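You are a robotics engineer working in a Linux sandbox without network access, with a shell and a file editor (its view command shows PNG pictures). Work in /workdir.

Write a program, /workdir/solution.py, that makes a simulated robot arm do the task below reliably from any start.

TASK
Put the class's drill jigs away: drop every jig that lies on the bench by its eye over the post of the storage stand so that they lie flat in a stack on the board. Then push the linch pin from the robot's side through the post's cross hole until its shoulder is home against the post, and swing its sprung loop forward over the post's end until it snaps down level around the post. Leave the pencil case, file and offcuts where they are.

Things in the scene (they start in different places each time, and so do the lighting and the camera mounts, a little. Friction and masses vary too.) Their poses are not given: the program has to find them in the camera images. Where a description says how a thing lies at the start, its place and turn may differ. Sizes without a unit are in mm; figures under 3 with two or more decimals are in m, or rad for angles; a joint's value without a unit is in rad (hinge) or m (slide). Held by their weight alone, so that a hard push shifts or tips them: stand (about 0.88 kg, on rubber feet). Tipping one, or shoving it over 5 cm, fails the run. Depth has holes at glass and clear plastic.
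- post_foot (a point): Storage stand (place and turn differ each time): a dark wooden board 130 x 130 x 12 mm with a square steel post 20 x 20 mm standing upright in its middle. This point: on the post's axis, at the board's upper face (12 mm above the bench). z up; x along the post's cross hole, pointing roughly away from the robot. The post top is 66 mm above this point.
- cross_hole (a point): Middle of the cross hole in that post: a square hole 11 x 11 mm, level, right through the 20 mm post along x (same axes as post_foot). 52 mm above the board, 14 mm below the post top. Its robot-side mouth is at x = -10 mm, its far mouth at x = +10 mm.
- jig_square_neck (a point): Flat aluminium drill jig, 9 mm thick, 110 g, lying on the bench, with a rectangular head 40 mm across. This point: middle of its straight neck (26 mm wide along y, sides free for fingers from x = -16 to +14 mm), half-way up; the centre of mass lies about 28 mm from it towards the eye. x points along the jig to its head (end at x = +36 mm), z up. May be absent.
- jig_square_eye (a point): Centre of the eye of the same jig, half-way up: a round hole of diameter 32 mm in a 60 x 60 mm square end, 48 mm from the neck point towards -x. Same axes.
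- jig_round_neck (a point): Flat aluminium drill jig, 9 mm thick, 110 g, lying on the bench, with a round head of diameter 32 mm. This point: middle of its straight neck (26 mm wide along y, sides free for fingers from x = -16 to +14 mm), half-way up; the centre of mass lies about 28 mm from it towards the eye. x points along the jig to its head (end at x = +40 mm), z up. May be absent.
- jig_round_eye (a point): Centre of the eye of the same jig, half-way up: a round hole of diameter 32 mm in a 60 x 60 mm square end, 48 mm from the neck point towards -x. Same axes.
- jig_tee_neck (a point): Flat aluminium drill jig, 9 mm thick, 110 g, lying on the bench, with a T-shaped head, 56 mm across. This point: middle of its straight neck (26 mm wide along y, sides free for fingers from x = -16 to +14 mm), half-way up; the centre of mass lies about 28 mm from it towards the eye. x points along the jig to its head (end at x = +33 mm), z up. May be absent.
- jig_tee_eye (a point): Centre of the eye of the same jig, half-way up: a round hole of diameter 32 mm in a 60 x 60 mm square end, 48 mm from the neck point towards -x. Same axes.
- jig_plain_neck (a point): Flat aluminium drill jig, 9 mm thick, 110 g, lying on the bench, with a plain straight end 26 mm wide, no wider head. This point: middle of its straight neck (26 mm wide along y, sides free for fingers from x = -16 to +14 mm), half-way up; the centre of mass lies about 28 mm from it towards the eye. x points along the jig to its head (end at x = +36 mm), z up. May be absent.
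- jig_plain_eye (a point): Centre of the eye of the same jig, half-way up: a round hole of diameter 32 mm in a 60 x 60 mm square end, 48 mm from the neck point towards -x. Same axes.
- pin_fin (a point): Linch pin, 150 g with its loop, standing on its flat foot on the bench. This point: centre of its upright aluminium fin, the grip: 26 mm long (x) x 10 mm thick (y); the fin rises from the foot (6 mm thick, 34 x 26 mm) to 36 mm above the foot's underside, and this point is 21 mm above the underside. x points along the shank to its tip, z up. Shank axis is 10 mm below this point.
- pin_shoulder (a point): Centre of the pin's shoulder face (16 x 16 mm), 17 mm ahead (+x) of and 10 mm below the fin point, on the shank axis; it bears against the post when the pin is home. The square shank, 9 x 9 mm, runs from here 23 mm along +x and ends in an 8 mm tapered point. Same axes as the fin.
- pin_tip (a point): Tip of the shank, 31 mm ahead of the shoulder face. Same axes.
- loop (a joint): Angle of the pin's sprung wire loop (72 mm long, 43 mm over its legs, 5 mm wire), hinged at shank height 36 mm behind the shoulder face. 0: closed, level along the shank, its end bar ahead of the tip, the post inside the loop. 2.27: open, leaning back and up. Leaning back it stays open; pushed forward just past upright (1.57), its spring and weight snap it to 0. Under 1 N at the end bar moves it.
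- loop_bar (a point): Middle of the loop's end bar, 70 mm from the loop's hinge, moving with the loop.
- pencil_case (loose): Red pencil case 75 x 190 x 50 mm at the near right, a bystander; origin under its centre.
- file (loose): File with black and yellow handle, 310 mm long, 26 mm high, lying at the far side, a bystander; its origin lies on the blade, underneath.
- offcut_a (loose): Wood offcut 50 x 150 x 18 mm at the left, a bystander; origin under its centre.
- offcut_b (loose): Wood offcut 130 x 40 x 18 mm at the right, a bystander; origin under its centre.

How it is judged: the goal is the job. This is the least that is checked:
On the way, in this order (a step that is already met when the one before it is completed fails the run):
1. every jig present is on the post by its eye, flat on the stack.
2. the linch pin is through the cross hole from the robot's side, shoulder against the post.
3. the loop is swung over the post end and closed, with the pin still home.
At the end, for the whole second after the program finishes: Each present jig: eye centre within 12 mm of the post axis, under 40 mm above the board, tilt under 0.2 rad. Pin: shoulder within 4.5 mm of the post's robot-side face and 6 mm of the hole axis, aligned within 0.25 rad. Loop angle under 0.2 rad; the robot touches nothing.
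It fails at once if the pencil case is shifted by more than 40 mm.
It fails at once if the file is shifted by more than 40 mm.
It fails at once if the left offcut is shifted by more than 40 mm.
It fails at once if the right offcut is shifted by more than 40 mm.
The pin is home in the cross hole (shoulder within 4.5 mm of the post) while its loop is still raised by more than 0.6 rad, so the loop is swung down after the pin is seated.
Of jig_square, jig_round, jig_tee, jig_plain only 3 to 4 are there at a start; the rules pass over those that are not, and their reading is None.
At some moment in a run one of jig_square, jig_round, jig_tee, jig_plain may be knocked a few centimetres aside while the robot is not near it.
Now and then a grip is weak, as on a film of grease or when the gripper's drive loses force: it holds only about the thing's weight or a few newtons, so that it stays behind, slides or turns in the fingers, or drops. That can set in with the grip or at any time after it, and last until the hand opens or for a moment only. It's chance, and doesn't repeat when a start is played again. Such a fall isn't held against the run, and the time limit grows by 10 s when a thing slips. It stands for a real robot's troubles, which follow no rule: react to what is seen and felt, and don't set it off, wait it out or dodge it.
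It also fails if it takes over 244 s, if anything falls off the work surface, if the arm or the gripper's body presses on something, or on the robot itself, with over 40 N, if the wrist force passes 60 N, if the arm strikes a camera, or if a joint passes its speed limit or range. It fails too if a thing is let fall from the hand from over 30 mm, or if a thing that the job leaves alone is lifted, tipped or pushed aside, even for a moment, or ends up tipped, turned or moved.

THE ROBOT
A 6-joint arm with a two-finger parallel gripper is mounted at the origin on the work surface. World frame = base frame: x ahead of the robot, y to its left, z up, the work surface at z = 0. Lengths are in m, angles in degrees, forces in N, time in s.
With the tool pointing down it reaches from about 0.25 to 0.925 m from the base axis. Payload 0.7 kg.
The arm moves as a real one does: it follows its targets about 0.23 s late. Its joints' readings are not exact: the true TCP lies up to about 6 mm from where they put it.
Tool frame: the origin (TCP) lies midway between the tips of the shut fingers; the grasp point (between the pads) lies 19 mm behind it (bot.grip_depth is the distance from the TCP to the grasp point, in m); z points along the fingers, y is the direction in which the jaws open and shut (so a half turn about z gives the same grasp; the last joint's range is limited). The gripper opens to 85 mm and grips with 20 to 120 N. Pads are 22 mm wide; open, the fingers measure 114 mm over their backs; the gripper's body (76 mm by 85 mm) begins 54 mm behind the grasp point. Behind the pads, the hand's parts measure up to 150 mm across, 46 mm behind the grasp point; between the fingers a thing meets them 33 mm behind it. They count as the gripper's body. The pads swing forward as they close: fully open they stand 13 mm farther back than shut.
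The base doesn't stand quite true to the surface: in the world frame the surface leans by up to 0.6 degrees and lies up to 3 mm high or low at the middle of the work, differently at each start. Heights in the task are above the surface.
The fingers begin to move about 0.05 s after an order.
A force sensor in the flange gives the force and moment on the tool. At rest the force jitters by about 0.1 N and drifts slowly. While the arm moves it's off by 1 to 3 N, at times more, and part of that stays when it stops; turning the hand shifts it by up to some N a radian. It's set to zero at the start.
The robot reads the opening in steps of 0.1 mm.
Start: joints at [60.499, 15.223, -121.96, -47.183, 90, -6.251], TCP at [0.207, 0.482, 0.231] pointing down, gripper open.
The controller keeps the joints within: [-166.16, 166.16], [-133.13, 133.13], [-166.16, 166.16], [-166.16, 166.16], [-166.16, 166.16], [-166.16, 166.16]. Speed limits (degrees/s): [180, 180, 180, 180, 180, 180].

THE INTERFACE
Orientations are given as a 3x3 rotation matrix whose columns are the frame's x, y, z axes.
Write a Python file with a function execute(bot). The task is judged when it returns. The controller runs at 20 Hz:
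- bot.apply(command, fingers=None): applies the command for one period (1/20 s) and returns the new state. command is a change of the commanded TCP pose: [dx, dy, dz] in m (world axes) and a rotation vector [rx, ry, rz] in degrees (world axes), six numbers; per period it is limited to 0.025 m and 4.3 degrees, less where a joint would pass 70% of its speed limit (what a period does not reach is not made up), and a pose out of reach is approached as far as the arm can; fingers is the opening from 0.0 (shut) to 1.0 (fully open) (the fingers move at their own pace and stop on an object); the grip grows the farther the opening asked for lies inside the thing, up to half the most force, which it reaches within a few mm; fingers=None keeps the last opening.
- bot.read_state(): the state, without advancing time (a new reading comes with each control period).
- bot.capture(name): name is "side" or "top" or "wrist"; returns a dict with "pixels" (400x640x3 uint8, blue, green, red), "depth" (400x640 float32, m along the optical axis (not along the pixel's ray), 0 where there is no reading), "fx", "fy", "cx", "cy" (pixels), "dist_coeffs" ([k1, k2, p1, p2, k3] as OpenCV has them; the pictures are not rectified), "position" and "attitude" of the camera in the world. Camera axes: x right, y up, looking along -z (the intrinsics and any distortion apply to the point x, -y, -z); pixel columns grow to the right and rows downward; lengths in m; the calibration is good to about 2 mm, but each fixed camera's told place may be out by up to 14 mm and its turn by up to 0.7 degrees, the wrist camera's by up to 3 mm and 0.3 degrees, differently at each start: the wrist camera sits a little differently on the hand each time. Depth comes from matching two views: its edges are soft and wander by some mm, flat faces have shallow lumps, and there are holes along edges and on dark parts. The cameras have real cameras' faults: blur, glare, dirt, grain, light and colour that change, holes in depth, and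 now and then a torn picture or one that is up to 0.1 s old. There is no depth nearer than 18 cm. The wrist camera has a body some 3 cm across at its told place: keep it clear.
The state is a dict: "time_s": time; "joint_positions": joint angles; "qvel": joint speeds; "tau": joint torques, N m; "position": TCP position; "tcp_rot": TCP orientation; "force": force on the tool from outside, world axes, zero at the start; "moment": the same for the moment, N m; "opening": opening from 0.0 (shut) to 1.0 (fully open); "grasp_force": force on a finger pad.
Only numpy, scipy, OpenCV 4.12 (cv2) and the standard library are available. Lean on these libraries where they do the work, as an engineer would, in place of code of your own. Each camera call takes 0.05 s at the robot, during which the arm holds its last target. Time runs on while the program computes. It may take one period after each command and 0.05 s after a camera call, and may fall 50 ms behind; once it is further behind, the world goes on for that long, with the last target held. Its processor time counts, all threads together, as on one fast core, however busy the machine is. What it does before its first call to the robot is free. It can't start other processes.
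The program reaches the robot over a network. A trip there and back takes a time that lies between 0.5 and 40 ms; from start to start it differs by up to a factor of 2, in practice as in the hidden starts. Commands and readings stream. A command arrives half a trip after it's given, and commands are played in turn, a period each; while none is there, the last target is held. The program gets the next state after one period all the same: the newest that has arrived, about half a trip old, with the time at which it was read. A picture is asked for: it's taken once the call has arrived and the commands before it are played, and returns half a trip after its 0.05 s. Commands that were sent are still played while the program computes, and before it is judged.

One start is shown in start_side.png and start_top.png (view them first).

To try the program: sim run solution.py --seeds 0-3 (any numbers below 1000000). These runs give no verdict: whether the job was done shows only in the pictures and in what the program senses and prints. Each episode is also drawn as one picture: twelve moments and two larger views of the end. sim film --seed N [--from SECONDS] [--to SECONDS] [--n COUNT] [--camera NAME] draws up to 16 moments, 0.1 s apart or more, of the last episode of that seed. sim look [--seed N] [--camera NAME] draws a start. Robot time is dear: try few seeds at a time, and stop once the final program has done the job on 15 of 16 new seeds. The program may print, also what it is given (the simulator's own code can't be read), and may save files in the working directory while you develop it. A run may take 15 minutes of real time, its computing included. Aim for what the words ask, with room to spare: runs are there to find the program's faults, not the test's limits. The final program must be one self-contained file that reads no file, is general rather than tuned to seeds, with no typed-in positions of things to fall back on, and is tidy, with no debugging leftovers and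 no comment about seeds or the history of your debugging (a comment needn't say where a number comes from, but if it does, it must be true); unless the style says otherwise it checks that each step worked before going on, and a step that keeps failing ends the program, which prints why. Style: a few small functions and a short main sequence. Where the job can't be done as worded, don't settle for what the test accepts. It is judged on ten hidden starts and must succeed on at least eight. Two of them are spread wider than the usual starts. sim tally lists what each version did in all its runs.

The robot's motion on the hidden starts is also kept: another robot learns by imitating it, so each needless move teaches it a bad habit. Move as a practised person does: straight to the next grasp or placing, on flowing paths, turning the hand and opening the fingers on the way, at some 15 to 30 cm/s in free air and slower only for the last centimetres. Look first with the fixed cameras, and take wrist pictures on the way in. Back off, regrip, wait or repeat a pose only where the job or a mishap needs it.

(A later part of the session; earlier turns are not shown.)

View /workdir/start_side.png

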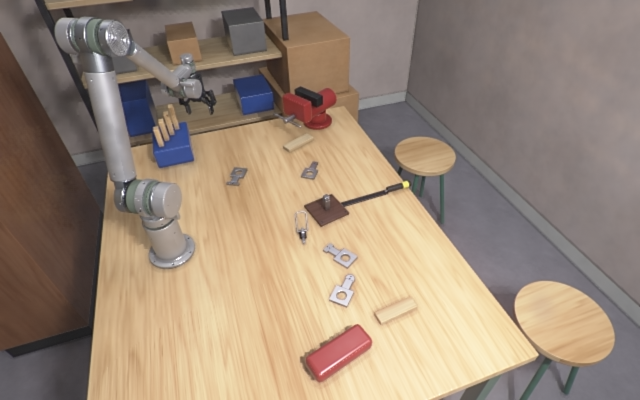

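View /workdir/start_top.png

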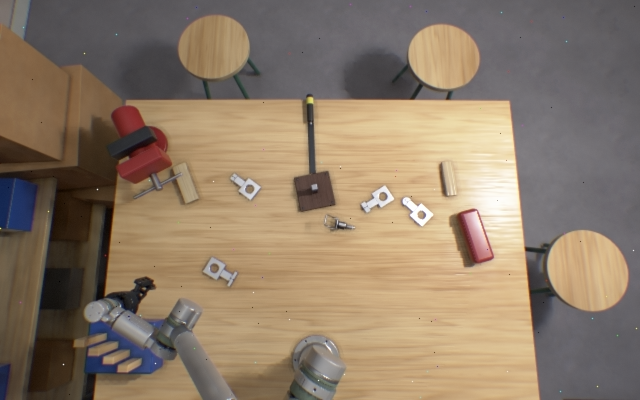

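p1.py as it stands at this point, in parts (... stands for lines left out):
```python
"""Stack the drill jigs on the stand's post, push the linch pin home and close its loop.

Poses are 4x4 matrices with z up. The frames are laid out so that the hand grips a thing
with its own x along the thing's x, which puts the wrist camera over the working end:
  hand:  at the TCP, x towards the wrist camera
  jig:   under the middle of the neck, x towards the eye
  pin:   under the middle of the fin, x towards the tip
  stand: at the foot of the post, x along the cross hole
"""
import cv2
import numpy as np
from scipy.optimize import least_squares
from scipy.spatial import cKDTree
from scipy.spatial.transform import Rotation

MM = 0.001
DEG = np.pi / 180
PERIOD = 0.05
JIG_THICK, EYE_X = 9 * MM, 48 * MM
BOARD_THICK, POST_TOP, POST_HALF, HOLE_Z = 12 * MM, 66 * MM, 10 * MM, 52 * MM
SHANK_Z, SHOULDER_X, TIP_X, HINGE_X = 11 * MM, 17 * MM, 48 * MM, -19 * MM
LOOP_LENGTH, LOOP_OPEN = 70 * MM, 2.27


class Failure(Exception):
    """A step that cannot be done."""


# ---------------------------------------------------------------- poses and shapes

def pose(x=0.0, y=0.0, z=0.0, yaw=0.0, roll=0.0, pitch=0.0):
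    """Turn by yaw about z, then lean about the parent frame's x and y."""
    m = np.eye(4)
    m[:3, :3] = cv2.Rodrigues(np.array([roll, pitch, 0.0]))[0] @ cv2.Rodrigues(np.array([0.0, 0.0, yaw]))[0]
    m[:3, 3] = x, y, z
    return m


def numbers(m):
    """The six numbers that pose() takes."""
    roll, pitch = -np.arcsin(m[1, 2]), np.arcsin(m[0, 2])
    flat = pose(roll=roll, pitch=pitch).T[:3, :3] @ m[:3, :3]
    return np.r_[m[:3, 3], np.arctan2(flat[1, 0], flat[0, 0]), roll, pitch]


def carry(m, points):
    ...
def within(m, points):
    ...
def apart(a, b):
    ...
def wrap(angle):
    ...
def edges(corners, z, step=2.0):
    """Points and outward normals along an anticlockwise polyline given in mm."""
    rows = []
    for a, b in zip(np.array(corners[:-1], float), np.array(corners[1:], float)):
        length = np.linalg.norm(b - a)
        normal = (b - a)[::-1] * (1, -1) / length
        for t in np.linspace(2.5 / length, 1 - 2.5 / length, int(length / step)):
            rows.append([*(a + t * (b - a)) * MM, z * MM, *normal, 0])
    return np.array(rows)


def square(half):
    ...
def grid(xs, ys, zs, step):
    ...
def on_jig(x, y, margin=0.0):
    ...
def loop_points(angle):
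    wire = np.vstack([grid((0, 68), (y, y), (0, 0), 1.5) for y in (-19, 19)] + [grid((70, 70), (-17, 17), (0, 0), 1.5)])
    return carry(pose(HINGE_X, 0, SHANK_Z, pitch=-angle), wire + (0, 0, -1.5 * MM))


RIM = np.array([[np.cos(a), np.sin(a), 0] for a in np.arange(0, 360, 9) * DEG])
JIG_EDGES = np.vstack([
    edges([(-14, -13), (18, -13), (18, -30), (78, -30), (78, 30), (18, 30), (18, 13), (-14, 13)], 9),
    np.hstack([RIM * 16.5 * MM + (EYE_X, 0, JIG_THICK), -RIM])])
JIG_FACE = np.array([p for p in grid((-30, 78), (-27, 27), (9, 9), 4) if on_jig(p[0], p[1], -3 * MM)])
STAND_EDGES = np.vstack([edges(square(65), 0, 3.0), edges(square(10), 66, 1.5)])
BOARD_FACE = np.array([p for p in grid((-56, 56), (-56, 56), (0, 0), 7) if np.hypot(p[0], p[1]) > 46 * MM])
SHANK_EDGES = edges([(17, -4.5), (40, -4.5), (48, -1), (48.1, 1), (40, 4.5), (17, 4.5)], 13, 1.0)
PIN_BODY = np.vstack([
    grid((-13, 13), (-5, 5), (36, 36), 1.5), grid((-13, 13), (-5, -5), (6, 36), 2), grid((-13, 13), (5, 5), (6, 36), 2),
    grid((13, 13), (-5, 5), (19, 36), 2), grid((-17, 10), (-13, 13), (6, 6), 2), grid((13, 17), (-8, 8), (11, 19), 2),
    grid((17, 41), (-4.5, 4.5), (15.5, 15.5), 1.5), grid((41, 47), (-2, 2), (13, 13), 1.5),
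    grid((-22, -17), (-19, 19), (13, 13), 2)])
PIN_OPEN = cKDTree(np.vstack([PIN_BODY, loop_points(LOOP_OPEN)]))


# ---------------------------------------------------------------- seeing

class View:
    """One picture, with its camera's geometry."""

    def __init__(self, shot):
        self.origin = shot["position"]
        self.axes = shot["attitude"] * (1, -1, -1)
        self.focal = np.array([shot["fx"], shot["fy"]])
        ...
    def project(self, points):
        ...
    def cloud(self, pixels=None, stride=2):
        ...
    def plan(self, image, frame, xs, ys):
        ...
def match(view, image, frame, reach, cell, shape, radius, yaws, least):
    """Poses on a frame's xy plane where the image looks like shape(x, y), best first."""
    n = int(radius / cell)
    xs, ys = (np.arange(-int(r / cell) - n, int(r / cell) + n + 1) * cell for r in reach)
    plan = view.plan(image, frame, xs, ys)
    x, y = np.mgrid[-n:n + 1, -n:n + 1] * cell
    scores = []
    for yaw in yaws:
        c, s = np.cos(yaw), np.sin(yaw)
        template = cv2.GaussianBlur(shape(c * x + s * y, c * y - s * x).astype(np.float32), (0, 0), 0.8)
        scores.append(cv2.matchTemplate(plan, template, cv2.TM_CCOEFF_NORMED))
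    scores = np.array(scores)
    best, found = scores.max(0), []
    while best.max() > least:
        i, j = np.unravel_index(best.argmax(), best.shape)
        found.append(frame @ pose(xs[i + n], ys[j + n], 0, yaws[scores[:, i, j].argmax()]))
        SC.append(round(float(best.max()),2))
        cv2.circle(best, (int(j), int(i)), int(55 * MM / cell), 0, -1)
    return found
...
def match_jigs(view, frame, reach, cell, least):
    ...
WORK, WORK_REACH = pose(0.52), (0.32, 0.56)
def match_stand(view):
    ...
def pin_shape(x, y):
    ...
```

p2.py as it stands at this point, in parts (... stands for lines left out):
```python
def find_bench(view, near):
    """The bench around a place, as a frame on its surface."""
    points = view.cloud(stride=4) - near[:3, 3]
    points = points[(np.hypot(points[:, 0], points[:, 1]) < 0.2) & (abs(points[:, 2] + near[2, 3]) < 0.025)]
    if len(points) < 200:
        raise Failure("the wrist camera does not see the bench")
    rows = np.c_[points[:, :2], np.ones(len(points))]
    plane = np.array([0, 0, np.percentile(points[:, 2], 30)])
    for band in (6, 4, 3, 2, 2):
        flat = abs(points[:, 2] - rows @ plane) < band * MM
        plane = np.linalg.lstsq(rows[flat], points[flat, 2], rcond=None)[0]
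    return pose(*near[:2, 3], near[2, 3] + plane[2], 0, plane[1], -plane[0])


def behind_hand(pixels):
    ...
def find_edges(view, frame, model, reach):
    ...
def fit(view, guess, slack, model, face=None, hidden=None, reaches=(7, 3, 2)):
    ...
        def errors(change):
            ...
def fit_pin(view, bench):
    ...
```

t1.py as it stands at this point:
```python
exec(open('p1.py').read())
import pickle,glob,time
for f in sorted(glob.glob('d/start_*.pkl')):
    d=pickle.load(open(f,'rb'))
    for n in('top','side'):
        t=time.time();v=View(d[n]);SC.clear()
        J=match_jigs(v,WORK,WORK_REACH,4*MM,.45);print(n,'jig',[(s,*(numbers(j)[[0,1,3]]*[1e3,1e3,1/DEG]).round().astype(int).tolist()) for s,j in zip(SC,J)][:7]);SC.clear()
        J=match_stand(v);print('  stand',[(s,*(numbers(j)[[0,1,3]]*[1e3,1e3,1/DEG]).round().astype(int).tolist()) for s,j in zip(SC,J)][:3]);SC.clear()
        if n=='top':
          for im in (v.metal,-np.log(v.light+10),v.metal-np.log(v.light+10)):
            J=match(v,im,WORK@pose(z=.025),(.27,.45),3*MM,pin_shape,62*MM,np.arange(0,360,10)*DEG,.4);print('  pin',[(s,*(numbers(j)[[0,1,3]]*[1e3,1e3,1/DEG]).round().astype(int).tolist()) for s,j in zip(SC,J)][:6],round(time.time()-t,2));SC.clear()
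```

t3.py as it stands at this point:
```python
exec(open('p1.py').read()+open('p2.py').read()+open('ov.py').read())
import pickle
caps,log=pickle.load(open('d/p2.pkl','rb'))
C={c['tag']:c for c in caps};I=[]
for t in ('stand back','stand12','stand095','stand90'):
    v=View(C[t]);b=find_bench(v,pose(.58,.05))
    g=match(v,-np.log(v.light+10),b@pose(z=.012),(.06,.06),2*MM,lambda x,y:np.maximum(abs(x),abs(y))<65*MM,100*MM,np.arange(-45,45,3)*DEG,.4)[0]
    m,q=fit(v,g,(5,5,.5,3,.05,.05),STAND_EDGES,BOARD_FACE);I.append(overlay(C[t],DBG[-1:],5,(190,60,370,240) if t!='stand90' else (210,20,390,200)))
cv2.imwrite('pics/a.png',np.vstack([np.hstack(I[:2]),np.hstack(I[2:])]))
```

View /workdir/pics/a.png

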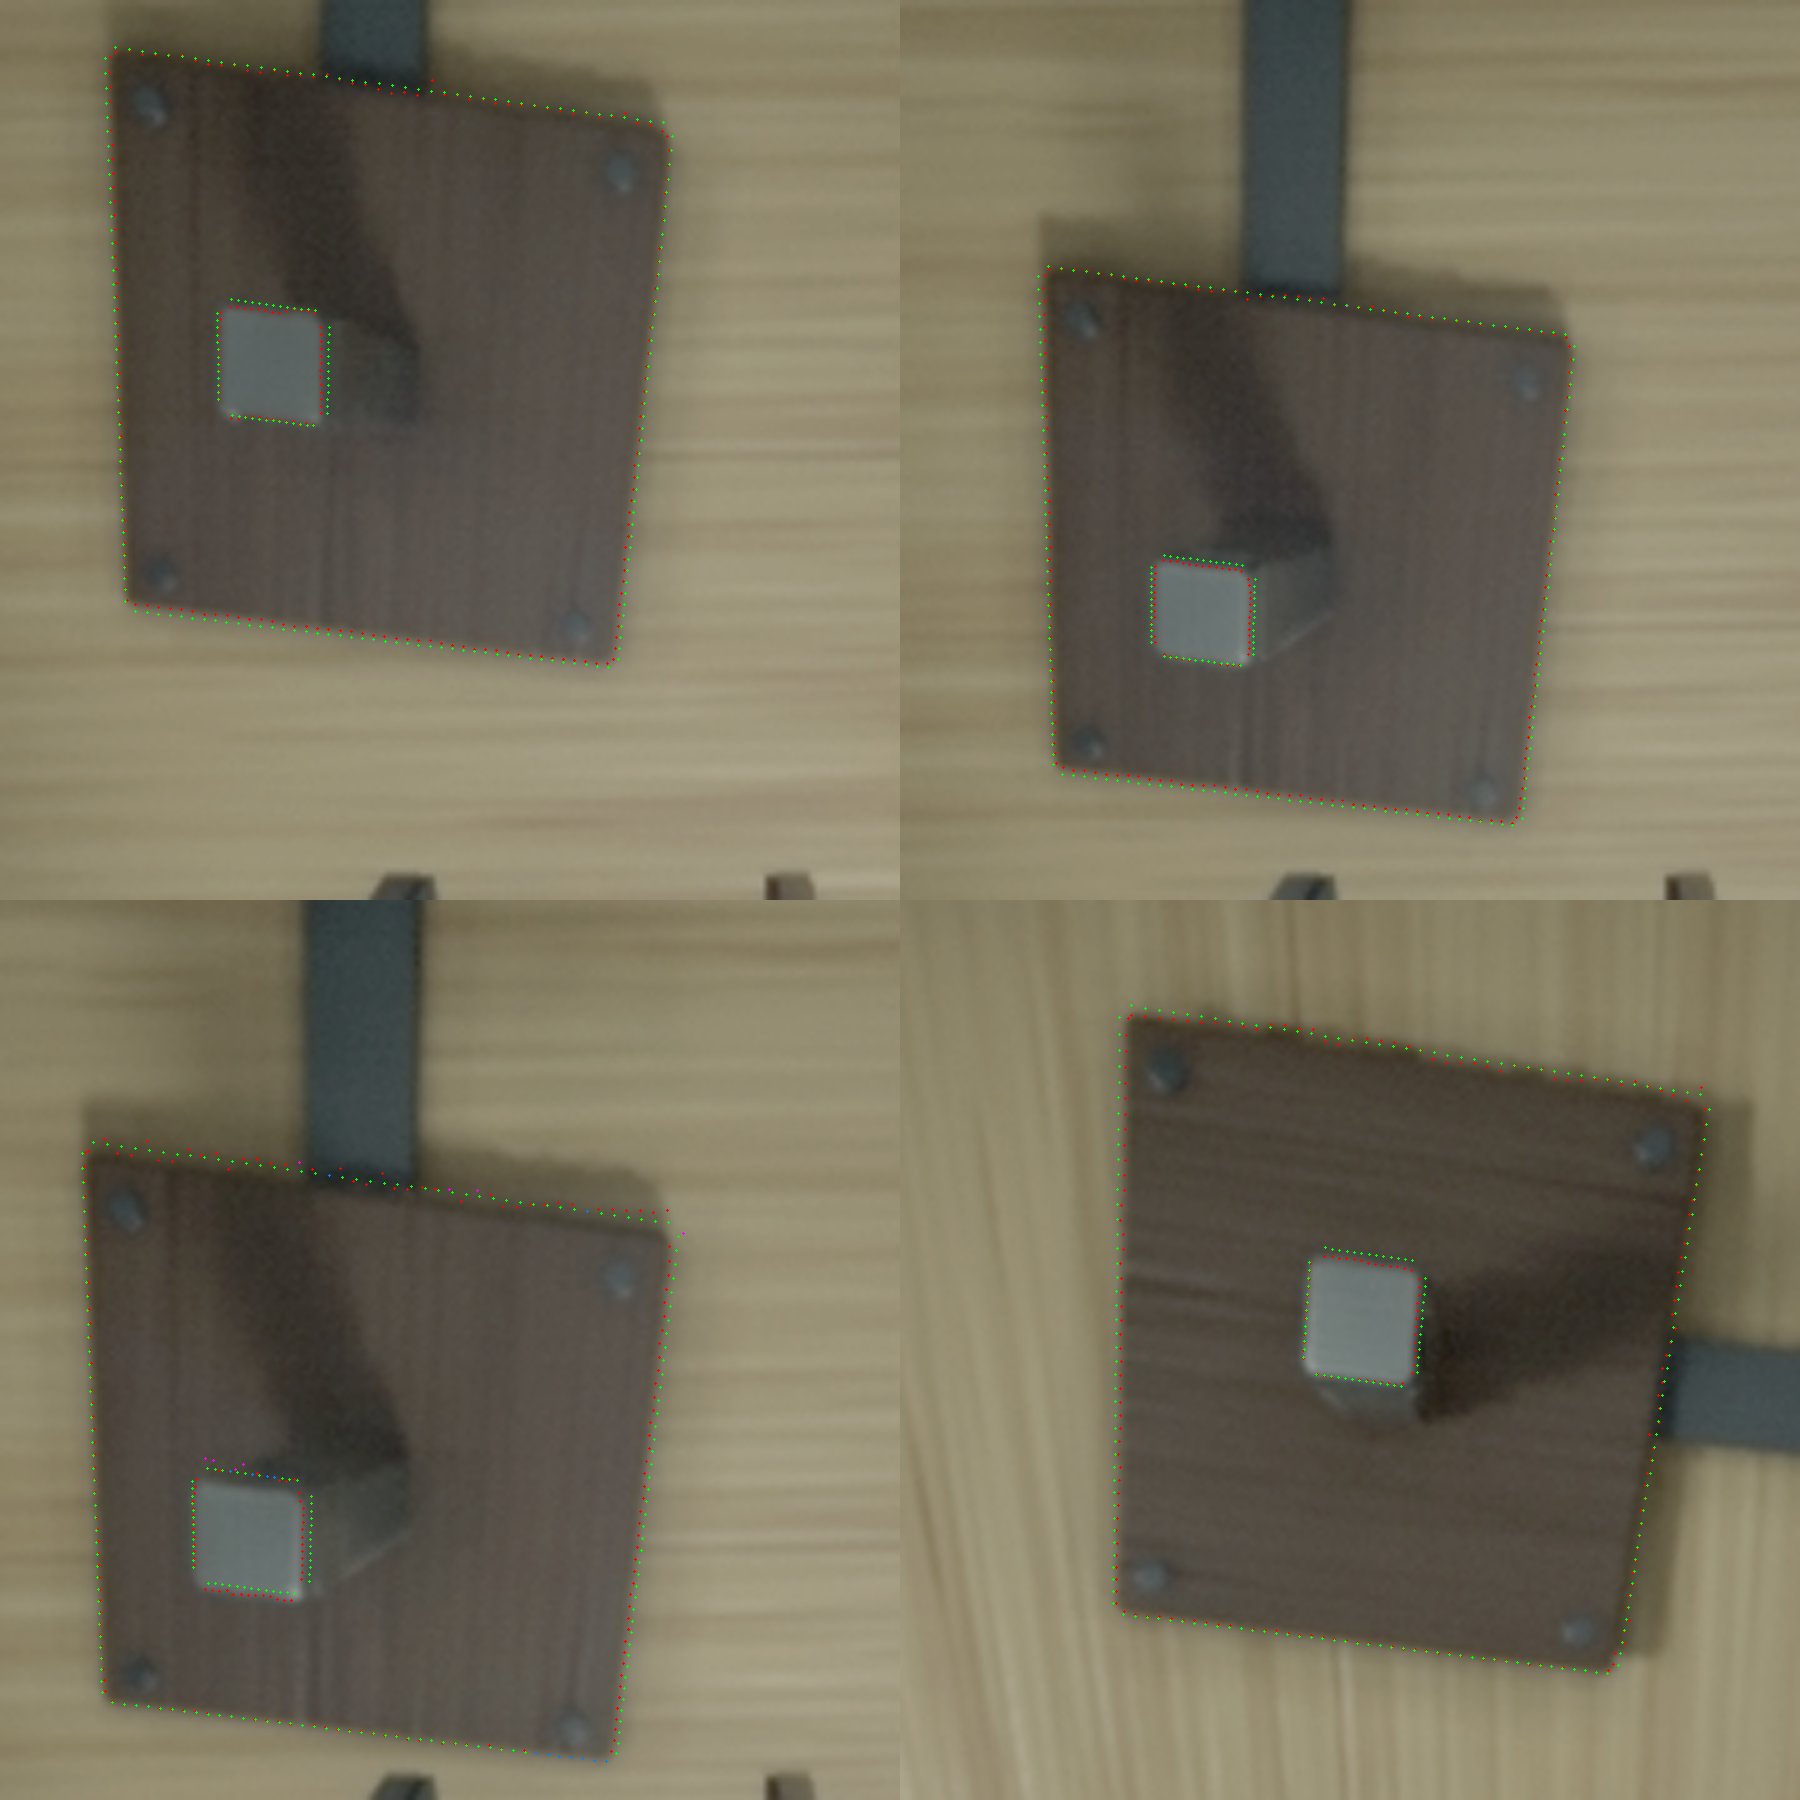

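```bash
cd /workdir; cat > solution.py <<'E'
"""Stack the drill jigs on the stand's post, push the linch pin home and close its loop.

Poses are 4x4 matrices with z up. The hand grips a thing with its own x along the thing's x,
which puts the wrist camera over the working end:
  hand:  at the TCP, x towards the wrist camera
  jig:   under the middle of the neck, x towards the eye
  pin:   under the middle of the fin, x towards the tip
  stand: at the foot of the post, x along the cross hole
"""
from collections import deque
from functools import cached_property

import cv2
import numpy as np
from numpy.linalg import inv, norm
from scipy.spatial import cKDTree

MM, DEG, PERIOD = 0.001, np.pi / 180, 0.05

JIG_THICK, NECK_WIDTH, EYE_X = 9 * MM, 26 * MM, 48 * MM
BOARD_THICK, POST_TOP, POST_HALF, HOLE_Z = 12 * MM, 66 * MM, 10 * MM, 52 * MM
FIN_WIDTH, SHANK_Z, SHOULDER_X, TIP_X, HINGE_X = 10 * MM, 11 * MM, 17 * MM, 48 * MM, -19 * MM
LOOP_OPEN = 2.27

FULL_OPENING = 85 * MM
WRIST_RANGE = 164.5 * DEG
ARM_OFFSET = 57 * MM            # of the arm's plane from the base axis
FAST, BRISK, TURN_RATE = 0.28, 0.18, 75 * DEG
TRAVEL_Z = 0.105                # above the bench: clears the post and the pin's loop
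TRIES = 4


class Failure(Exception):
    """A step that cannot be done."""


# ---------------------------------------------------------------- poses

def pose(x=0.0, y=0.0, z=0.0, yaw=0.0, roll=0.0, pitch=0.0):
    """Turn by yaw about z, then lean about the parent frame's x and y."""
    m = np.eye(4)
    m[:3, :3] = cv2.Rodrigues(np.array([roll, pitch, 0.0]))[0] @ cv2.Rodrigues(np.array([0.0, 0.0, yaw]))[0]
    m[:3, 3] = x, y, z
    return m


def numbers(m):
    """The six numbers that pose() takes."""
    roll, pitch = np.array([-m[1, 2], m[0, 2]]) / np.sinc(tilt(m) / np.pi)
    flat = pose(roll=roll, pitch=pitch)[:3, :3].T @ m[:3, :3]
    return np.r_[m[:3, 3], np.arctan2(flat[1, 0], flat[0, 0]), roll, pitch]


def tilt(m):
    return np.arccos(min(m[2, 2], 1.0))


def raised(m, height):
    return pose(z=height) @ m


def placed(m, points):
    return np.asarray(points) @ m[:3, :3].T + m[:3, 3]


def within(m, points):
    return (np.asarray(points) - m[:3, 3]) @ m[:3, :3]


def apart(a, b):
    return norm(a[:2, 3] - b[:2, 3])


def level(m, bench):
    """The pose let down flat onto the bench."""
    x, y, _, yaw, _, _ = numbers(inv(bench) @ m)
    return bench @ pose(x, y, 0, yaw)


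# ---------------------------------------------------------------- shapes

def edges(corners, z, step):
    """Points and outward normals along an anticlockwise polyline given in mm."""
    rows = []
    for a, b in zip(np.array(corners[:-1], float), np.array(corners[1:], float)):
        length = norm(b - a)
        normal = (b - a)[::-1] * (1, -1) / length
        for t in np.linspace(2.5 / length, 1 - 2.5 / length, int(length / step)):
            rows.append([*(a + t * (b - a)) * MM, z * MM, *normal, 0])
    return np.array(rows)


def square(half):
    return [(half, -half), (half, half), (-half, half), (-half, -half), (half, -half)]


def grid(xs, ys, zs, step):
    """Points that fill a box given in mm."""
    axes = [np.linspace(lo, hi, 1 + int(np.ceil((hi - lo) / step))) for lo, hi in (xs, ys, zs)]
    return np.stack(np.meshgrid(*axes), -1).reshape(-1, 3) * MM


def on_jig(x, y, margin=0.0):
    end = (abs(x - EYE_X) < 30 * MM + margin) & (abs(y) < 30 * MM + margin)
    neck = (abs(x + 7 * MM) < 29 * MM + margin) & (abs(y) < 13 * MM + margin)
    return (end | neck) & (np.hypot(x - EYE_X, y) > 16 * MM - margin)


def on_board(x, y):
    return np.maximum(abs(x), abs(y)) < 65 * MM


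def on_pin(x, y):
    body = (abs(x + 2 * MM) < 19 * MM) & (abs(y) < 11 * MM) | (abs(x - 30 * MM) < 16 * MM) & (abs(y) < 5 * MM)
    loop = abs(np.maximum(abs(x + 42 * MM) - 3 * MM, abs(y)) - 19 * MM) < 3 * MM
    return np.maximum(body, 0.7 * loop)


def loop_points(angle):
    wire = np.vstack([grid((0, 68), (-19, -19), (0, 0), 1.5), grid((0, 68), (19, 19), (0, 0), 1.5),
                      grid((70, 70), (-17, 17), (0, 0), 1.5)])
    return placed(pose(HINGE_X, 0, SHANK_Z + 1.5 * MM, pitch=-angle), wire)


RIM = np.array([[np.cos(a), np.sin(a), 0] for a in np.arange(0, 360, 9) * DEG])
JIG_EDGES = np.vstack([
    edges([(-14, -12.7), (18.3, -12.7), (18.3, -29.7), (77.7, -29.7), (77.7, 29.7), (18.3, 29.7), (18.3, 12.7),
           (-14, 12.7)], 9, 2),
    np.hstack([RIM * 16.5 * MM + (EYE_X, 0, JIG_THICK), -RIM])])
JIG_FACE = np.array([p for p in grid((-30, 78), (-27, 27), (9, 9), 4) if on_jig(p[0], p[1], -3 * MM)])
STAND_EDGES = np.vstack([edges(square(64.5), 0, 3), edges(square(9.4), 66, 1.5)])
BOARD_FACE = np.array([p for p in grid((-56, 56), (-56, 56), (0, 0), 7) if np.hypot(p[0], p[1]) > 48 * MM])
SHANK_EDGES = edges([(17, -4.4), (40, -4.4), (48, -1.2), (48, 1.2), (40, 4.4), (17, 4.4)], 14.5, 1)
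PIN_BODY = np.vstack([
    grid((-13, 13), (-5, 5), (36, 36), 1.5), grid((-13, 13), (-5, -5), (6, 36), 2), grid((-13, 13), (5, 5), (6, 36), 2),
    grid((13, 13), (-5, 5), (19, 36), 2), grid((13, 17), (-8, 8), (19, 19), 2),
    grid((17, 41), (-4.5, 4.5), (15.5, 15.5), 1.5), grid((41, 47), (-2, 2), (13, 13), 1.5)])
PIN_OPEN = cKDTree(np.vstack([PIN_BODY, loop_points(LOOP_OPEN)]))
PIN_SHUT = cKDTree(np.vstack([PIN_BODY, loop_points(0.0)]))

PIN_HOME = pose(-POST_HALF - SHOULDER_X, 0, HOLE_Z - SHANK_Z)       # in the stand's frame
JIG_GRIP, PIN_GRIP = pose(-2 * MM, 0, 2 * MM), pose(-1 * MM, 0, 13 * MM)
WORK, WORK_REACH = pose(0.52), (0.33, 0.56)                         # the part of the bench the arm can work on


# ---------------------------------------------------------------- seeing

class View:
    """One picture, with its camera's geometry."""

    def __init__(self, shot):
        self.pixels, self.depth = shot["pixels"], shot["depth"]
        self.camera = np.eye(4)
        self.camera[:3] = np.c_[shot["attitude"] * (1, -1, -1), shot["position"]]
        self.focal, self.centre = np.array([shot["fx"], shot["fy"]]), np.array([shot["cx"], shot["cy"]])
        self.lens = shot["dist_coeffs"]

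    @cached_property
    def light(self):
        light = np.sqrt(cv2.cvtColor(self.pixels, cv2.COLOR_BGR2GRAY).astype(np.float32) + 4)
        return light / np.percentile(light[40:230:6, 160:480:6], 70).astype(np.float32)

    @cached_property
    def metal(self):
        """Blue over red: high on grey metal, low on wood in light or shade."""
        blue, red = (cv2.GaussianBlur(self.pixels[..., i].astype(np.float32), (5, 5), 0.8) + 6 for i in (0, 2))
        return np.log(blue / red)

    def heights(self, frame):
        """Each pixel's height above a frame's xy plane, nan where there is no depth."""
        row = (inv(frame) @ self.camera)[2]
        u, v = ((np.arange(n) - c) / f for n, c, f in zip((640, 400), self.centre, self.focal))
        height = self.depth * (row[0] * u + row[1] * v[:, None] + row[2]) + row[3]
        return np.where(self.depth > 0, height, np.nan).astype(np.float32)

    def project(self, points):
        p = within(self.camera, points)
        xy = p[..., :2] / np.maximum(p[..., 2:], 0.01)
        r2 = (xy ** 2).sum(-1, keepdims=True)
        k1, k2, _, _, k3 = self.lens
        return xy * (1 + r2 * (k1 + r2 * (k2 + r2 * k3))) * self.focal + self.centre

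    def points(self, pixels):
        """World points of those of the wrist camera's pixels that have depth."""
        pixels = np.clip(np.round(pixels).astype(int), 0, (639, 399))
        depth = self.depth[pixels[:, 1], pixels[:, 0]]
        rays = np.c_[(pixels - self.centre) / self.focal, np.ones(len(pixels))]
        return placed(self.camera, (rays * depth[:, None])[depth > 0])

    def cloud(self, frame, radius, stride):
        """The depth points around a frame's z axis, in that frame."""
        corners = self.project(placed(frame, grid((-1, 1), (-1, 1), (-0.5, 0.5), 2) / MM * radius))
        (u0, v0), (u1, v1) = np.clip([corners.min(0), corners.max(0)], 0, (640, 400)).astype(int)
        points = within(frame, self.points(np.mgrid[u0:u1:stride, v0:v1:stride].reshape(2, -1).T))
        return points[np.hypot(points[:, 0], points[:, 1]) < radius]


def sample(image, pixels):
    return cv2.remap(image, pixels.astype(np.float32), None, cv2.INTER_LINEAR, borderMode=cv2.BORDER_REPLICATE)


def behind_hand(pixels):
    """Which wrist pixels the gripper may cover, or lie outside the picture."""
    u, v = pixels[..., 0] - 320, pixels[..., 1]
    return (v > 231) & (abs(u) < 55 + 2.2 * (v - 231)) | (abs(u) > 312) | (abs(v - 200) > 192)


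def match(view, image, frame, reach, cell, shape, yaws, least, radius=62 * MM, middle=0.0):
    """Poses on a frame's xy plane where the image looks like shape(x, y), best first."""
    n = int(radius / cell)
    xs, ys = (np.arange(-int(r / cell) - n, int(r / cell) + n + 1) * cell for r in reach)
    x, y = np.meshgrid(xs, ys, indexing="ij")
    plan = sample(image, view.project(placed(frame, np.stack([x, y, 0 * x], -1))))
    x, y = np.mgrid[-n:n + 1, -n:n + 1] * cell
    scores = []
    for yaw in yaws:
        template = shape(x * np.cos(yaw) + y * np.sin(yaw) + middle, y * np.cos(yaw) - x * np.sin(yaw))
        template = cv2.GaussianBlur(template.astype(np.float32), (0, 0), 0.8)
        scores.append(cv2.matchTemplate(plan, template, cv2.TM_CCOEFF_NORMED))
    scores = np.array(scores)
    best, found = scores.max(0), []
    while best.max() > least:
        i, j = np.unravel_index(best.argmax(), best.shape)
        found.append(frame @ pose(xs[i + n], ys[j + n], 0, yaws[scores[:, i, j].argmax()]) @ pose(-middle))
        cv2.circle(best, (int(j), int(i)), int(55 * MM / cell), 0, -1)
    return found


def match_jigs(view, bench, reach, cell, least, image=None):
    found = match(view, view.metal if image is None else image, raised(bench, JIG_THICK), reach, cell, on_jig,
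                  np.arange(0, 360, 10) * DEG, least, middle=25 * MM)
    return [raised(m, -JIG_THICK) for m in found]


def match_board(view, image, bench, reach, cell):
    return match(view, image, raised(bench, BOARD_THICK), reach, cell, on_board, np.arange(-45, 45, 5) * DEG, 0.45,
                 radius=95 * MM)


def match_pin(view):
    image = view.metal + 12 * np.nan_to_num(view.heights(WORK))
    found = match(view, image, raised(WORK, 25 * MM), WORK_REACH, 3 * MM, on_pin, np.arange(0, 360, 10) * DEG, 0.55,
                  middle=-10 * MM)
    return [raised(m, -25 * MM) for m in found]


def find_bench(view, near):
    """The bench around a place, as a frame on its surface."""
    frame = pose(*near[:2, 3])
    points = view.cloud(frame, 0.2, 5)
    points = points[abs(points[:, 2]) < 0.04]
    if len(points) < 200:
        raise Failure("the wrist camera does not see the bench")
    rows = np.c_[points[:, :2], np.ones(len(points))]
    plane = np.array([0, 0, np.percentile(points[:, 2], 30)])
    for band in (6, 4, 3, 2, 2):
        flat = abs(points[:, 2] - rows @ plane) < band * MM
        plane = np.linalg.lstsq(rows[flat], points[flat, 2], rcond=None)[0]
    return frame @ pose(0, 0, plane[2], 0, plane[1], -plane[0])


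def solve(guess, slack, errors):
    """The pose near a guess with the least robust errors(pose); slack is the guess's spread in mm and degrees."""
    scale = np.array(slack) * (MM, MM, MM, DEG, DEG, DEG)
    change = np.zeros(6)
    for _ in range(5):
        error = errors(guess @ pose(*change * scale))
        slopes = np.array([errors(guess @ pose(*(change + d) * scale)) - error for d in 0.01 * np.eye(6)]) / 0.01
        weighted = slopes / (1 + error ** 2)
        change -= np.linalg.solve(weighted @ slopes.T + np.eye(6), weighted @ error + change)
    return guess @ pose(*change * scale)


def find_edges(view, frame, model, reach):
    """The strongest edge across each model point: its pixel, its normal and its strength."""
    pixels = view.project(placed(frame, model[:, :3]))
    along = view.project(placed(frame, model[:, :3] + MM * np.cross((0, 0, 1), model[:, 3:]))) - pixels
    along /= norm(along, axis=1, keepdims=True)
    normal = along[:, ::-1] * (1, -1)
    steps = np.arange(-reach - 1, reach + 1.1, 0.5)
    lines = pixels[:, None] + steps[:, None] * normal[:, None]
    light, metal = (sum(sample(image, lines + side * along[:, None]) for side in (-1, 0, 1)) / 3
                    for image in (view.light, view.metal))
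    slope, steps = np.hypot(light[:, 3:] - light[:, :-3], 0.5 * (metal[:, 3:] - metal[:, :-3])), steps[:-3] + 0.75
    peak = (slope[:, 1:-1] >= slope[:, :-2]) & (slope[:, 1:-1] >= slope[:, 2:])
    best = 1 + (peak * slope[:, 1:-1] / (1 + (steps[1:-1] / reach) ** 2)).argmax(1)
    a, b, c = (slope[np.arange(len(model)), best + i] for i in (-1, 0, 1))
    shift = steps[best] + 0.25 * np.clip((c - a) / np.maximum(2 * b - a - c, 1e-6), -1, 1)
    return pixels + shift[:, None] * normal, normal, b * peak.any(1)


def fit_outline(view, guess, slack, model, face=None, hidden=None):
    """Refine a pose on the picture's edges and the depth of one face. Also gives the share of edge that agrees."""
    frame = guess
    for reach in (8, 4, 2):
        pixels, normal, strength = find_edges(view, frame, model, reach)
        seen = ~behind_hand(pixels)
        if hidden:
            seen &= ~hidden(placed(frame, model[:, :3]))
        weight = np.minimum(strength / 0.08, 1) * seen
        surface = np.zeros((0, 3)) if face is None else view.points(view.project(placed(frame, face)))

        def errors(m):
            across = ((view.project(placed(m, model[:, :3])) - pixels) * normal).sum(1)
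            above = within(m, surface)[:, 2] - (0 if face is None else face[0, 2])
            return np.r_[weight * across * 2.5 / reach, above / (1.5 * MM)]

        frame = solve(guess, slack, errors)
    agrees = (abs(errors(frame)[:len(model)]) < 1.3 * weight) & (weight > 0.4)
    return frame, agrees.sum() / max(seen.sum(), 0.4 * len(model))


def fit_cloud(points, guess, slack, tree):
    """Refine a pose on depth points. Also gives the number of points on the shape and the share of it they cover."""
    frame = guess
    for band in (8, 6, 4, 3, 2, 2, 2):
        gap, index = tree.query(within(frame, points), distance_upper_bound=2.5 * band * MM)
        near = np.isfinite(gap)
        frame = solve(guess, slack, lambda m: (within(m, points[near]) - tree.data[index[near]]).ravel() / (band * MM))
    return frame, np.mean(cKDTree(within(frame, points)).query(tree.data)[0] < 4 * MM)


def see_jig(view, near, stand):
    """The loose jig nearest to a pose, or None."""
    bench = find_bench(view, near @ pose(25 * MM))
    image = np.where(behind_hand(PIXELS), np.median(view.metal[:230:8, ::8]), view.metal)
    found = [m for m in match_jigs(view, bench, (0.08, 0.08), 2.5 * MM, 0.55, image)
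             if apart(m @ pose(EYE_X), stand) > 30 * MM]
    for guess in sorted(found[:3], key=lambda m: apart(m, near)):
        jig, share = fit_outline(view, guess, (5, 5, 5, 5, 5, 5), JIG_EDGES, JIG_FACE)
        if share > 0.65:
            return level(jig, bench) if tilt(inv(bench) @ jig) < 2.5 * DEG and within(bench, jig[:3, 3])[2] < 2 * MM else jig
    return None


PIXELS = np.mgrid[0:640, 0:400].T


def see_stand(view, near, hidden=None):
    """The stand near a pose, or None."""
    bench = find_bench(view, near)
    image = np.nan_to_num(np.sign(view.heights(bench) - BOARD_THICK / 2))
    for guess in match_board(view, image, level(near, bench), (0.05, 0.05), 2.5 * MM)[:1]:
        stand, share = fit_outline(view, guess, (4, 4, 0.5, 4, 0.03, 0.03), STAND_EDGES, BOARD_FACE, hidden)
        if share > 0.6:
            return stand
    return None


def see_pin(view, near):
    """The pin standing on the bench near a pose with its loop open, or None."""
    bench = find_bench(view, near)
    points = view.cloud(bench, 0.11, 1)
    fin = points[abs(points[:, 2] - 36 * MM) < 1.5 * MM]
    points = points[(points[:, 2] > 14 * MM) & (points[:, 2] < 72 * MM)]
    if len(fin) < 30:
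        return None
    x, y, _ = fin[cKDTree(fin).query_ball_point(fin, 12 * MM, return_length=True).argmax()]
    points = placed(bench, points[::len(points) // 600 + 1])
    scene = cKDTree(points)
    guess = min((bench @ pose(x, y, 0, yaw) for yaw in np.arange(0, 360, 10) * DEG),
                key=lambda m: np.minimum(scene.query(placed(m, PIN_OPEN.data[::8]))[0], 12 * MM).sum())
    pin, share = fit_cloud(points, guess, (8, 8, 0.1, 10, 0.03, 0.03), PIN_OPEN)
    return pin if share > 0.5 else None


def see_pin_in_post(view, stand, tree):
    """The pin's pose near its home, and how much of its shape is seen there."""
    points = view.cloud(stand, 0.12, 1)
    points = points[(points[:, 2] > 42 * MM) & (np.abs(points[:, :2]).max(1) > POST_HALF + 2 * MM)]
    if len(points) < 30:
        return stand @ PIN_HOME, 0.0
    return fit_cloud(placed(stand, points[::len(points) // 600 + 1]), stand @ PIN_HOME, (8, 2, 2, 4, 4, 4), tree)


def covered_by(view, held):
    """A test for world points that a held jig hides from the wrist camera."""
    eye = within(held, view.camera[:3, 3])

    def hidden(points):
        rays = within(held, points) - eye
        return np.any([on_jig(*(eye + rays * (z - eye[2]) / rays[:, 2:]).T[:2], 2 * MM) for z in (0, JIG_THICK)], 0)
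    return hidden


def stack_is_flat(view, stand, count):
    """Whether a level jig's worth of surface shows at the height of so many jigs."""
    heights = view.cloud(find_bench(view, stand), 0.09, 2)[:, 2]
    top = BOARD_THICK + count * JIG_THICK
    area = np.sum(abs(heights - top) < 2.5 * MM) * (2 * (view.camera[2, 3] - top) / view.focal[0]) ** 2
    return area > 0.002


# ---------------------------------------------------------------- moving

class Arm:
    """Streams smoothed straight moves, so that one move flows into the next until settle() is called."""

    BLEND = np.hanning(11)[1:-1] / np.hanning(11).sum()
    LEAD = 0.08 / PERIOD        # takes up part of the arm's lag

    def __init__(self, bot):
        self.bot, self.state, self.fingers = bot, bot.read_state(), None
        self.sent = self.reachable(self.hand)
        self.restart(self.sent)
        self.mount = inv(self.hand) @ View(bot.capture("wrist")).camera

    @property
    def hand(self):
        m = np.eye(4)
        m[:3] = np.c_[self.state["tcp_rot"] * (1, -1, -1), self.state["position"]]
        return m

    @property
    def aim(self):
        return pose(*self.path[-1])

    @property
    def opening(self):
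        return self.state["opening"] * FULL_OPENING

    @staticmethod
    def reachable(m):
        """A pose's six numbers, with the yaw held to the last joint's range."""
        goal = numbers(m)
        base = np.arctan2(goal[1], goal[0]) - np.arcsin(ARM_OFFSET / np.hypot(*goal[:2]))
        goal[3] = base + np.clip((goal[3] - base + np.pi) % (2 * np.pi) - np.pi, -WRIST_RANGE, WRIST_RANGE)
        return goal

    def restart(self, point):
        self.path = deque([point] * len(self.BLEND), len(self.BLEND))
        self.smooth, self.trim = point, np.zeros(3)

    def step(self, point):
        self.path.append(point)
        before, self.smooth = self.smooth, self.BLEND @ np.array(self.path)
        change = self.smooth + self.LEAD * (self.smooth - before) + np.r_[self.trim, 0, 0, 0] - self.sent
        change /= max(1, norm(change[:3]) / 0.024, norm(change[3:]) / (4.2 * DEG))
        turn = cv2.Rodrigues(pose(*self.sent + change)[:3, :3] @ pose(*self.sent)[:3, :3].T)[0].ravel()
        self.state = self.bot.apply(np.r_[change[:3], turn / DEG], self.fingers)
        self.sent = self.sent + change

    def open(self, width):
        self.fingers = width / FULL_OPENING

    def move(self, goal, speed, until=None):
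        """Head straight for a pose. Returns False if until() came true on the way."""
        start, goal = self.path[-1], self.reachable(goal)
        way = goal - start
        count = int(max(norm(way[:3]) / speed, norm(way[3:]) / TURN_RATE) / PERIOD) + 1
        for i in range(count):
            self.step(start + way * (i + 1) / count)
            if until and until():
                return False
        return True

    def settle(self, speed=0.01, until=None):
        """Let the arm arrive. Returns False if until() came true first."""
        for i in range(30):
            before = self.hand
            self.step(self.path[-1])
            if until and until():
                return False
            if i >= len(self.BLEND) - 2 and np.abs((self.hand - before) * (0.05, 0.05, 0.05, 1)).max() < speed * PERIOD:
                break
        return True

    def halt(self):
        """Take the target back to where the hand is."""
        self.restart(np.r_[self.state["position"], self.smooth[3:]])
        self.step(self.path[-1])

    def feels(self, axis, limit):
        """A test for a force along an axis, counted from now."""
        start = self.state["force"]
        return lambda: (self.state["force"] - start) @ axis > limit

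    def grip(self, width):
        """Shut the fingers. Returns whether they hold a thing of that width."""
        self.open(0)
        for i in range(30):
            before = self.opening
            self.step(self.path[-1])
            if i > 3 and abs(self.opening - before) < 0.15 * MM:
                break
        return width - 2 * MM < self.opening < width + 8 * MM

    def release(self, width):
        self.open(width)
        for _ in range(12):
            self.step(self.path[-1])
            if self.opening > width - 9 * MM:
                break

    def look(self):
        view = View(self.bot.capture("wrist"))
        view.hand = view.camera @ inv(self.mount)
        return view

    def at_height(self, z):
        return raised(self.aim, z - self.aim[2, 3])


def observe(arm, see):
    """What see(view) makes of a wrist picture, with more pictures if one is spoilt."""
    for _ in range(3):
        found = see(arm.look())
        if found is not None:
            return found
    return None


# ---------------------------------------------------------------- the job

def survey(bot):
    """Rough poses of the stand, the jigs and the pin, from the fixed cameras."""
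    for _ in range(TRIES):
        top, side = View(bot.capture("top")), View(bot.capture("side"))
        stands = match_board(top, -np.log(top.light), WORK, WORK_REACH, 4 * MM)
        jigs = loose_jigs([top, side])
        pins = [m for m in match_pin(top) if all(apart(m, other) > 75 * MM for other in
                                                 stands[:1] + [jig @ pose(25 * MM) for jig in jigs])]
        if stands and pins and len(jigs) >= 3:
            return stands[0], jigs, pins[0]
    raise Failure("the stand, the pin and at least three jigs are not all in sight")


def loose_jigs(views, stand=None):
    jigs = []
    for view in views:
        for jig in match_jigs(view, WORK, WORK_REACH, 4 * MM, 0.78):
            if all(apart(jig @ pose(25 * MM), other @ pose(25 * MM)) > 70 * MM for other in jigs):
                jigs.append(jig)
    return [jig for jig in jigs if stand is None or apart(jig @ pose(EYE_X), stand) > 45 * MM]


def stack_turn(stand, jigs, pin):
    """The stack's turn on the stand that keeps the hand clear of the pin with the least turning."""
    def cost(turn):
        spot = stand @ pose(yaw=turn) @ pose(-EYE_X - 20 * MM)
        turning = sum(abs(Arm.reachable(jig)[3] - Arm.reachable(spot)[3]) for jig in jigs)
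        return turning + 500 * max(0, 0.115 - apart(spot, pin))
    return min((0, 90 * DEG, -90 * DEG), key=cost)


def hover(arm, thing, width):
    """Travel to a view of a thing, opening the fingers on the way."""
    arm.open(width)
    arm.move(raised(thing @ pose(-15 * MM), TRAVEL_Z), FAST)
    arm.settle(0.03)


def take(arm, thing, grip, width, height):
    """Come down on a thing and grip it. Returns its pose in the hand, or None."""
    goal = thing @ grip
    bumped = arm.feels(np.array([0, 0, 1]), 8)
    clear = (arm.move(raised(goal, height + 15 * MM), BRISK, bumped) and arm.move(goal, 0.06, bumped)
             and arm.settle(0.02, bumped))
    if not clear:
        arm.halt()
    if within(goal, arm.hand[:3, 3])[2] < 3.5 * MM and arm.grip(width):
        x, y, z = within(arm.hand, thing[:3, 3])
        return pose(x, y, z)
    return None


def lift(arm):
    arm.move(arm.at_height(max(TRAVEL_Z, arm.aim[2, 3])), BRISK)


def see_held_jig(view, held):
    jig, share = fit_outline(view, view.hand @ held, (3, 3, 1.5, 4, 1, 3), JIG_EDGES)
    return jig if share > 0.6 else None


def thread_jig(arm, held, stand, turn, count):
    """Carry the held jig to the post and lower it onto the stack. Returns the stand's pose and success."""
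    def spot(z):
        return stand @ pose(0, 0, z, turn) @ pose(-EYE_X) @ inv(held)

    def dropped():
        return arm.opening < NECK_WIDTH - 4 * MM

    lift(arm)
    if not (arm.move(spot(POST_TOP + 16 * MM), FAST, dropped) and arm.settle(0.006, dropped)):
        return stand, False
    for _ in range(TRIES):
        view = arm.look()
        jig = see_held_jig(view, held)
        seen = jig is not None and see_stand(view, stand, covered_by(view, jig))
        if seen is None or seen is False:
            continue
        stand, held = seen, inv(view.hand) @ jig
        touch = arm.feels(stand[:3, 2], 3)
        arm.move(spot(POST_TOP + 6 * MM), 0.08)
        arm.settle(0.008)
        seat = count * JIG_THICK
        free = (arm.move(spot(POST_TOP - 8 * MM), 0.04, touch) and arm.move(spot(seat + 8 * MM), 0.09, touch)
                and arm.move(spot(seat - 1.5 * MM), 0.04, touch) and arm.settle(0.005, touch))
        if not free:
            arm.halt()
        if within(spot(seat), arm.hand[:3, 3])[2] < 4 * MM or dropped():
            return stand, True
        arm.move(spot(POST_TOP + 16 * MM), 0.08)
        arm.settle(0.006)
    return stand, False


def stack_jigs(arm, stand, jigs, pin):
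    turn, count = stack_turn(stand, jigs, pin), 0
    jigs.sort(key=lambda m: apart(m, arm.hand))
    for i, near in enumerate(jigs):
        hover(arm, near, 44 * MM)
        jig = observe(arm, lambda view: see_jig(view, near, stand))
        if jig is None:
            raise Failure("no jig")
        held = take(arm, jig, JIG_GRIP, NECK_WIDTH, JIG_THICK)
        if held is None:
            raise Failure("no grip")
        stand, done = thread_jig(arm, held, stand, turn, count)
        if not done:
            raise Failure("not threaded")
        count += 1
        arm.release(44 * MM)
        lift(arm)
        arm.move(raised((jigs + [pin])[i + 1] @ pose(-15 * MM), TRAVEL_Z), FAST, lambda: arm.hand[2, 3] > 0.08)
        print("flat", stack_is_flat(arm.look(), stand, count))
    return stand


def seat_pin(arm, stand, near):
    hover(arm, near, 30 * MM)
    pin = observe(arm, lambda view: see_pin(view, near))
    if pin is None:
        raise Failure("no pin")
    held = take(arm, pin, PIN_GRIP, FIN_WIDTH, 36 * MM)
    if held is None:
        raise Failure("no grip")

    def spot(x, z=0.0):
        return stand @ PIN_HOME @ pose(x, 0, z) @ inv(held)

    arm.move(arm.at_height(spot(0, 12 * MM)[2, 3]), BRISK)
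    arm.move(spot(-65 * MM, 12 * MM), FAST)
    arm.move(spot(-46 * MM, 2 * MM), 0.1)
    arm.settle(0.006)
    view = arm.look()
    stand = see_stand(view, stand)
    pin, share = fit_outline(view, view.hand @ held, (2, 3, 0.1, 0.3, 0.1, 0.1), SHANK_EDGES)
    held = inv(view.hand) @ pin
    touch = arm.feels(-stand[:3, 0], 4)
    arm.move(spot(-38 * MM), 0.04)
    arm.settle(0.008)
    if not (arm.move(spot(2 * MM), 0.03, touch) and arm.settle(0.005, touch)):
        arm.halt()
    print("pushed", within(spot(0), arm.hand[:3, 3]))
    arm.release(26 * MM)
    return stand


def close_loop(arm, stand):
    home = stand @ PIN_HOME
    arm.move(home @ pose(0, 0, 85 * MM), BRISK)
    arm.move(home @ pose(-60 * MM, 0, 110 * MM), BRISK)
    arm.open(0)
    arm.settle(0.03)
    pin, share = see_pin_in_post(arm.look(), stand, PIN_OPEN)
    print("pin", numbers(inv(home) @ pin), share)
    arm.move(home @ pose(-95 * MM, 0, 90 * MM), BRISK)
    arm.move(home @ pose(-95 * MM, 0, 46 * MM), BRISK)
    arm.move(home @ pose(-60 * MM, 0, 48 * MM), 0.1)
    arm.move(home @ pose(-14 * MM, 0, 60 * MM), 0.08)
    arm.move(home @ pose(-14 * MM, 0, 125 * MM), BRISK)
    arm.settle(0.03)
    pin, share = see_pin_in_post(arm.look(), stand, PIN_SHUT)
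    print("pin", numbers(inv(home) @ pin), share)


def execute(bot):
    try:
        arm = Arm(bot)
        stand, jigs, pin = survey(bot)
        stand = stack_jigs(arm, stand, jigs, pin)
        stand = seat_pin(arm, stand, pin)
        close_loop(arm, stand)
    except Failure as why:
        print("Stopped:", why)
E
cat > wrap.py <<'E'

# ---- development logging
import pickle as _pk, time as _t, traceback as _tb
np.set_printoptions(suppress=True,linewidth=170,precision=3)
_U=np.array([1e3,1e3,1e3,1/DEG,1/DEG,1/DEG])
_L={'steps':[],'caps':[],'calls':[]}; _B=[None]; _V=VERBOSE
def _f(x):
    if isinstance(x,np.ndarray) and x.shape==(4,4): return str((numbers(x)*_U).round(1).tolist())
    if isinstance(x,(tuple,list)): return '('+', '.join(_f(i) for i in x)+')'
    if isinstance(x,float): return '%.2f'%x
    return str(x) if isinstance(x,(bool,np.bool_,int,type(None))) else '.'
def _w(n):
    f=globals()[n]
    def g(*a,**k):
        t=_t.process_time(); r=f(*a,**k); T=_B[0].read_state()['time_s']
        _L['calls'].append((n,T,len(_L['caps'])-1,[x if isinstance(x,(np.ndarray,tuple,float,int)) else None for x in a],r if n!='x' else None))
        if _V or n not in ('fit_outline','fit_cloud'): print('%6.2f c%d %s %s %dms'%(T,len(_L['caps'])-1,n,_f(r),1e3*(_t.process_time()-t)))
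        return r
    globals()[n]=g
for _n in NAMES.split():
    if _n in globals(): _w(_n)
class _Bot:
    def __init__(s,b): s.b=b; s.grip_depth=b.grip_depth; s.p=b.read_state()['position'].copy()
    def read_state(s): return s.b.read_state()
    def apply(s,c,f=None):
        st=s.b.apply(c,HACK(s,f)); s.p=s.p+c[:3]; _L['steps'].append((s.p,c,f,st)); return st
    def capture(s,n):
        c=s.b.capture(n); _L['caps'].append(dict(c,name=n,s=s.b.read_state())); return c
_ex=execute
def execute(bot):
    _B[0]=bot
    try: _ex(_Bot(bot))
    except Exception: print(_tb.format_exc())
    _pk.dump(_L,open('d/run_SEED.pkl','wb'))
E
cat > run.sh <<'E'
#!/bin/bash
# usage: run.sh seed...   (one logged run per seed, 4 at a time)
one(){ s=$1; { cat solution.py; echo "VERBOSE=${V:-1}"; echo "NAMES='survey fit_outline fit_cloud see_jig see_stand see_pin take thread_jig stack_is_flat see_held_jig push_pin see_pin_in_post loose_jigs lay_down lower_jig search'"; echo "HACK=lambda s,f:f"; [ -n "$H" ] && cat $H; sed "s/SEED/$s/" wrap.py; } > d/dev_$s.py; sim run d/dev_$s.py --seeds $s > d/out_$s.txt 2>&1; }
for s in "$@"; do one $s; cat d/out_$s.txt; done
E
chmod +x run.sh
cat > t4.py <<'E'
exec(open('solution.py').read())
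import pickle,glob,time
np.set_printoptions(suppress=True,linewidth=150)
U=[1e3,1e3,1e3,1/DEG,1/DEG,1/DEG]
N=lambda m:None if m is None else (numbers(m)*U).round(1)
for f in sorted(glob.glob('d/start_*.pkl')):
    d=pickle.load(open(f,'rb'))
    class B: capture=lambda s,n:d[n]
    t=time.time();s,j,p=survey(B());print(N(s),len(j),N(p),stack_turn(s,j,p),time.time()-t)
caps,log=pickle.load(open('d/p2.pkl','rb'))
C={c['tag']:c for c in caps}
for t in ('pin18','pinside','stand back','stand12','stand095','stand90'):
    t0=time.time();print(t,N(see_stand(View(C[t]),pose(.57,.06,.012))),time.time()-t0)
for t in('jig12','jig06','shut15'):
    t0=time.time();print(t,N(see_jig(View(C[t]),pose(.45,-.26,0,.5),pose(.57,.06))),time.time()-t0)
for t in('pin18','stand back','shut15'):
    t0=time.time();print(t,N(see_pin(View(C[t]),pose(.43,-.12,0,.5))),time.time()-t0)
E
python3 t4.py
```

```text
[584. -32.  12.   0.  -0.   0.] 3 [447.6 117.4   0.  110.   -0.    0. ] 0 0.206282377243042
[588. -12.  12.   5.  -0.   0.] 4 [439.4  47.6   0.  -20.   -0.    0. ] -1.5707963267948966 0.24790048599243164
[580.  68.  12. -10.  -0.   0.] 3 [ 435.  -120.3    0.    60.    -0.     0. ] 0 0.2430427074432373
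[604.   0.  12.   5.  -0.   0.] 4 [474.6 168.4   0.  160.   -0.    0. ] 0 0.23682141304016113
[572. -28.  12. -10.  -0.   0.] 4 [ 450.  -108.3    0.    60.    -0.     0. ] 1.5707963267948966 0.1743016242980957
[584.  36.  12.  20.  -0.   0.] 3 [454.8 145.3   0.  -10.   -0.    0. ] 0 0.16391420364379883
pin18 [585.5  53.4   6.8  -7.3  -0.    1.2] 0.03522896766662598
pinside [580.5  50.7   7.   -7.4  -0.2   1.2] 0.03160452842712402
stand back [584.7  52.2   7.2  -7.3   0.    1.2] 0.031217575073242188
stand12 [585.1  51.6   7.7  -7.3   0.    1.2] 0.030791282653808594
stand095 [585.3  51.5   7.7  -7.3  -0.    1.2] 0.03099966049194336
stand90 [581.   47.5   7.7  -7.1  -0.1   1.2] 0.03153181076049805
jig12 [ 461.4 -277.6   -2.7   33.6    0.3    1.2] 0.025627613067626953
jig06 None 0.025585412979125977
shut15 [ 462.3 -276.7   -3.3   33.     0.2    1.2] 0.02492356300354004
pin18 [ 446.8 -134.8   -2.5   53.6   -0.     1.2] 0.021646738052368164
stand back [ 446.  -135.1   -2.    53.4    0.     1.2] 0.02161097526550293
shut15 [ 444.3 -138.1   -2.4   62.6    0.1    1.2] 0.02027440071105957
```

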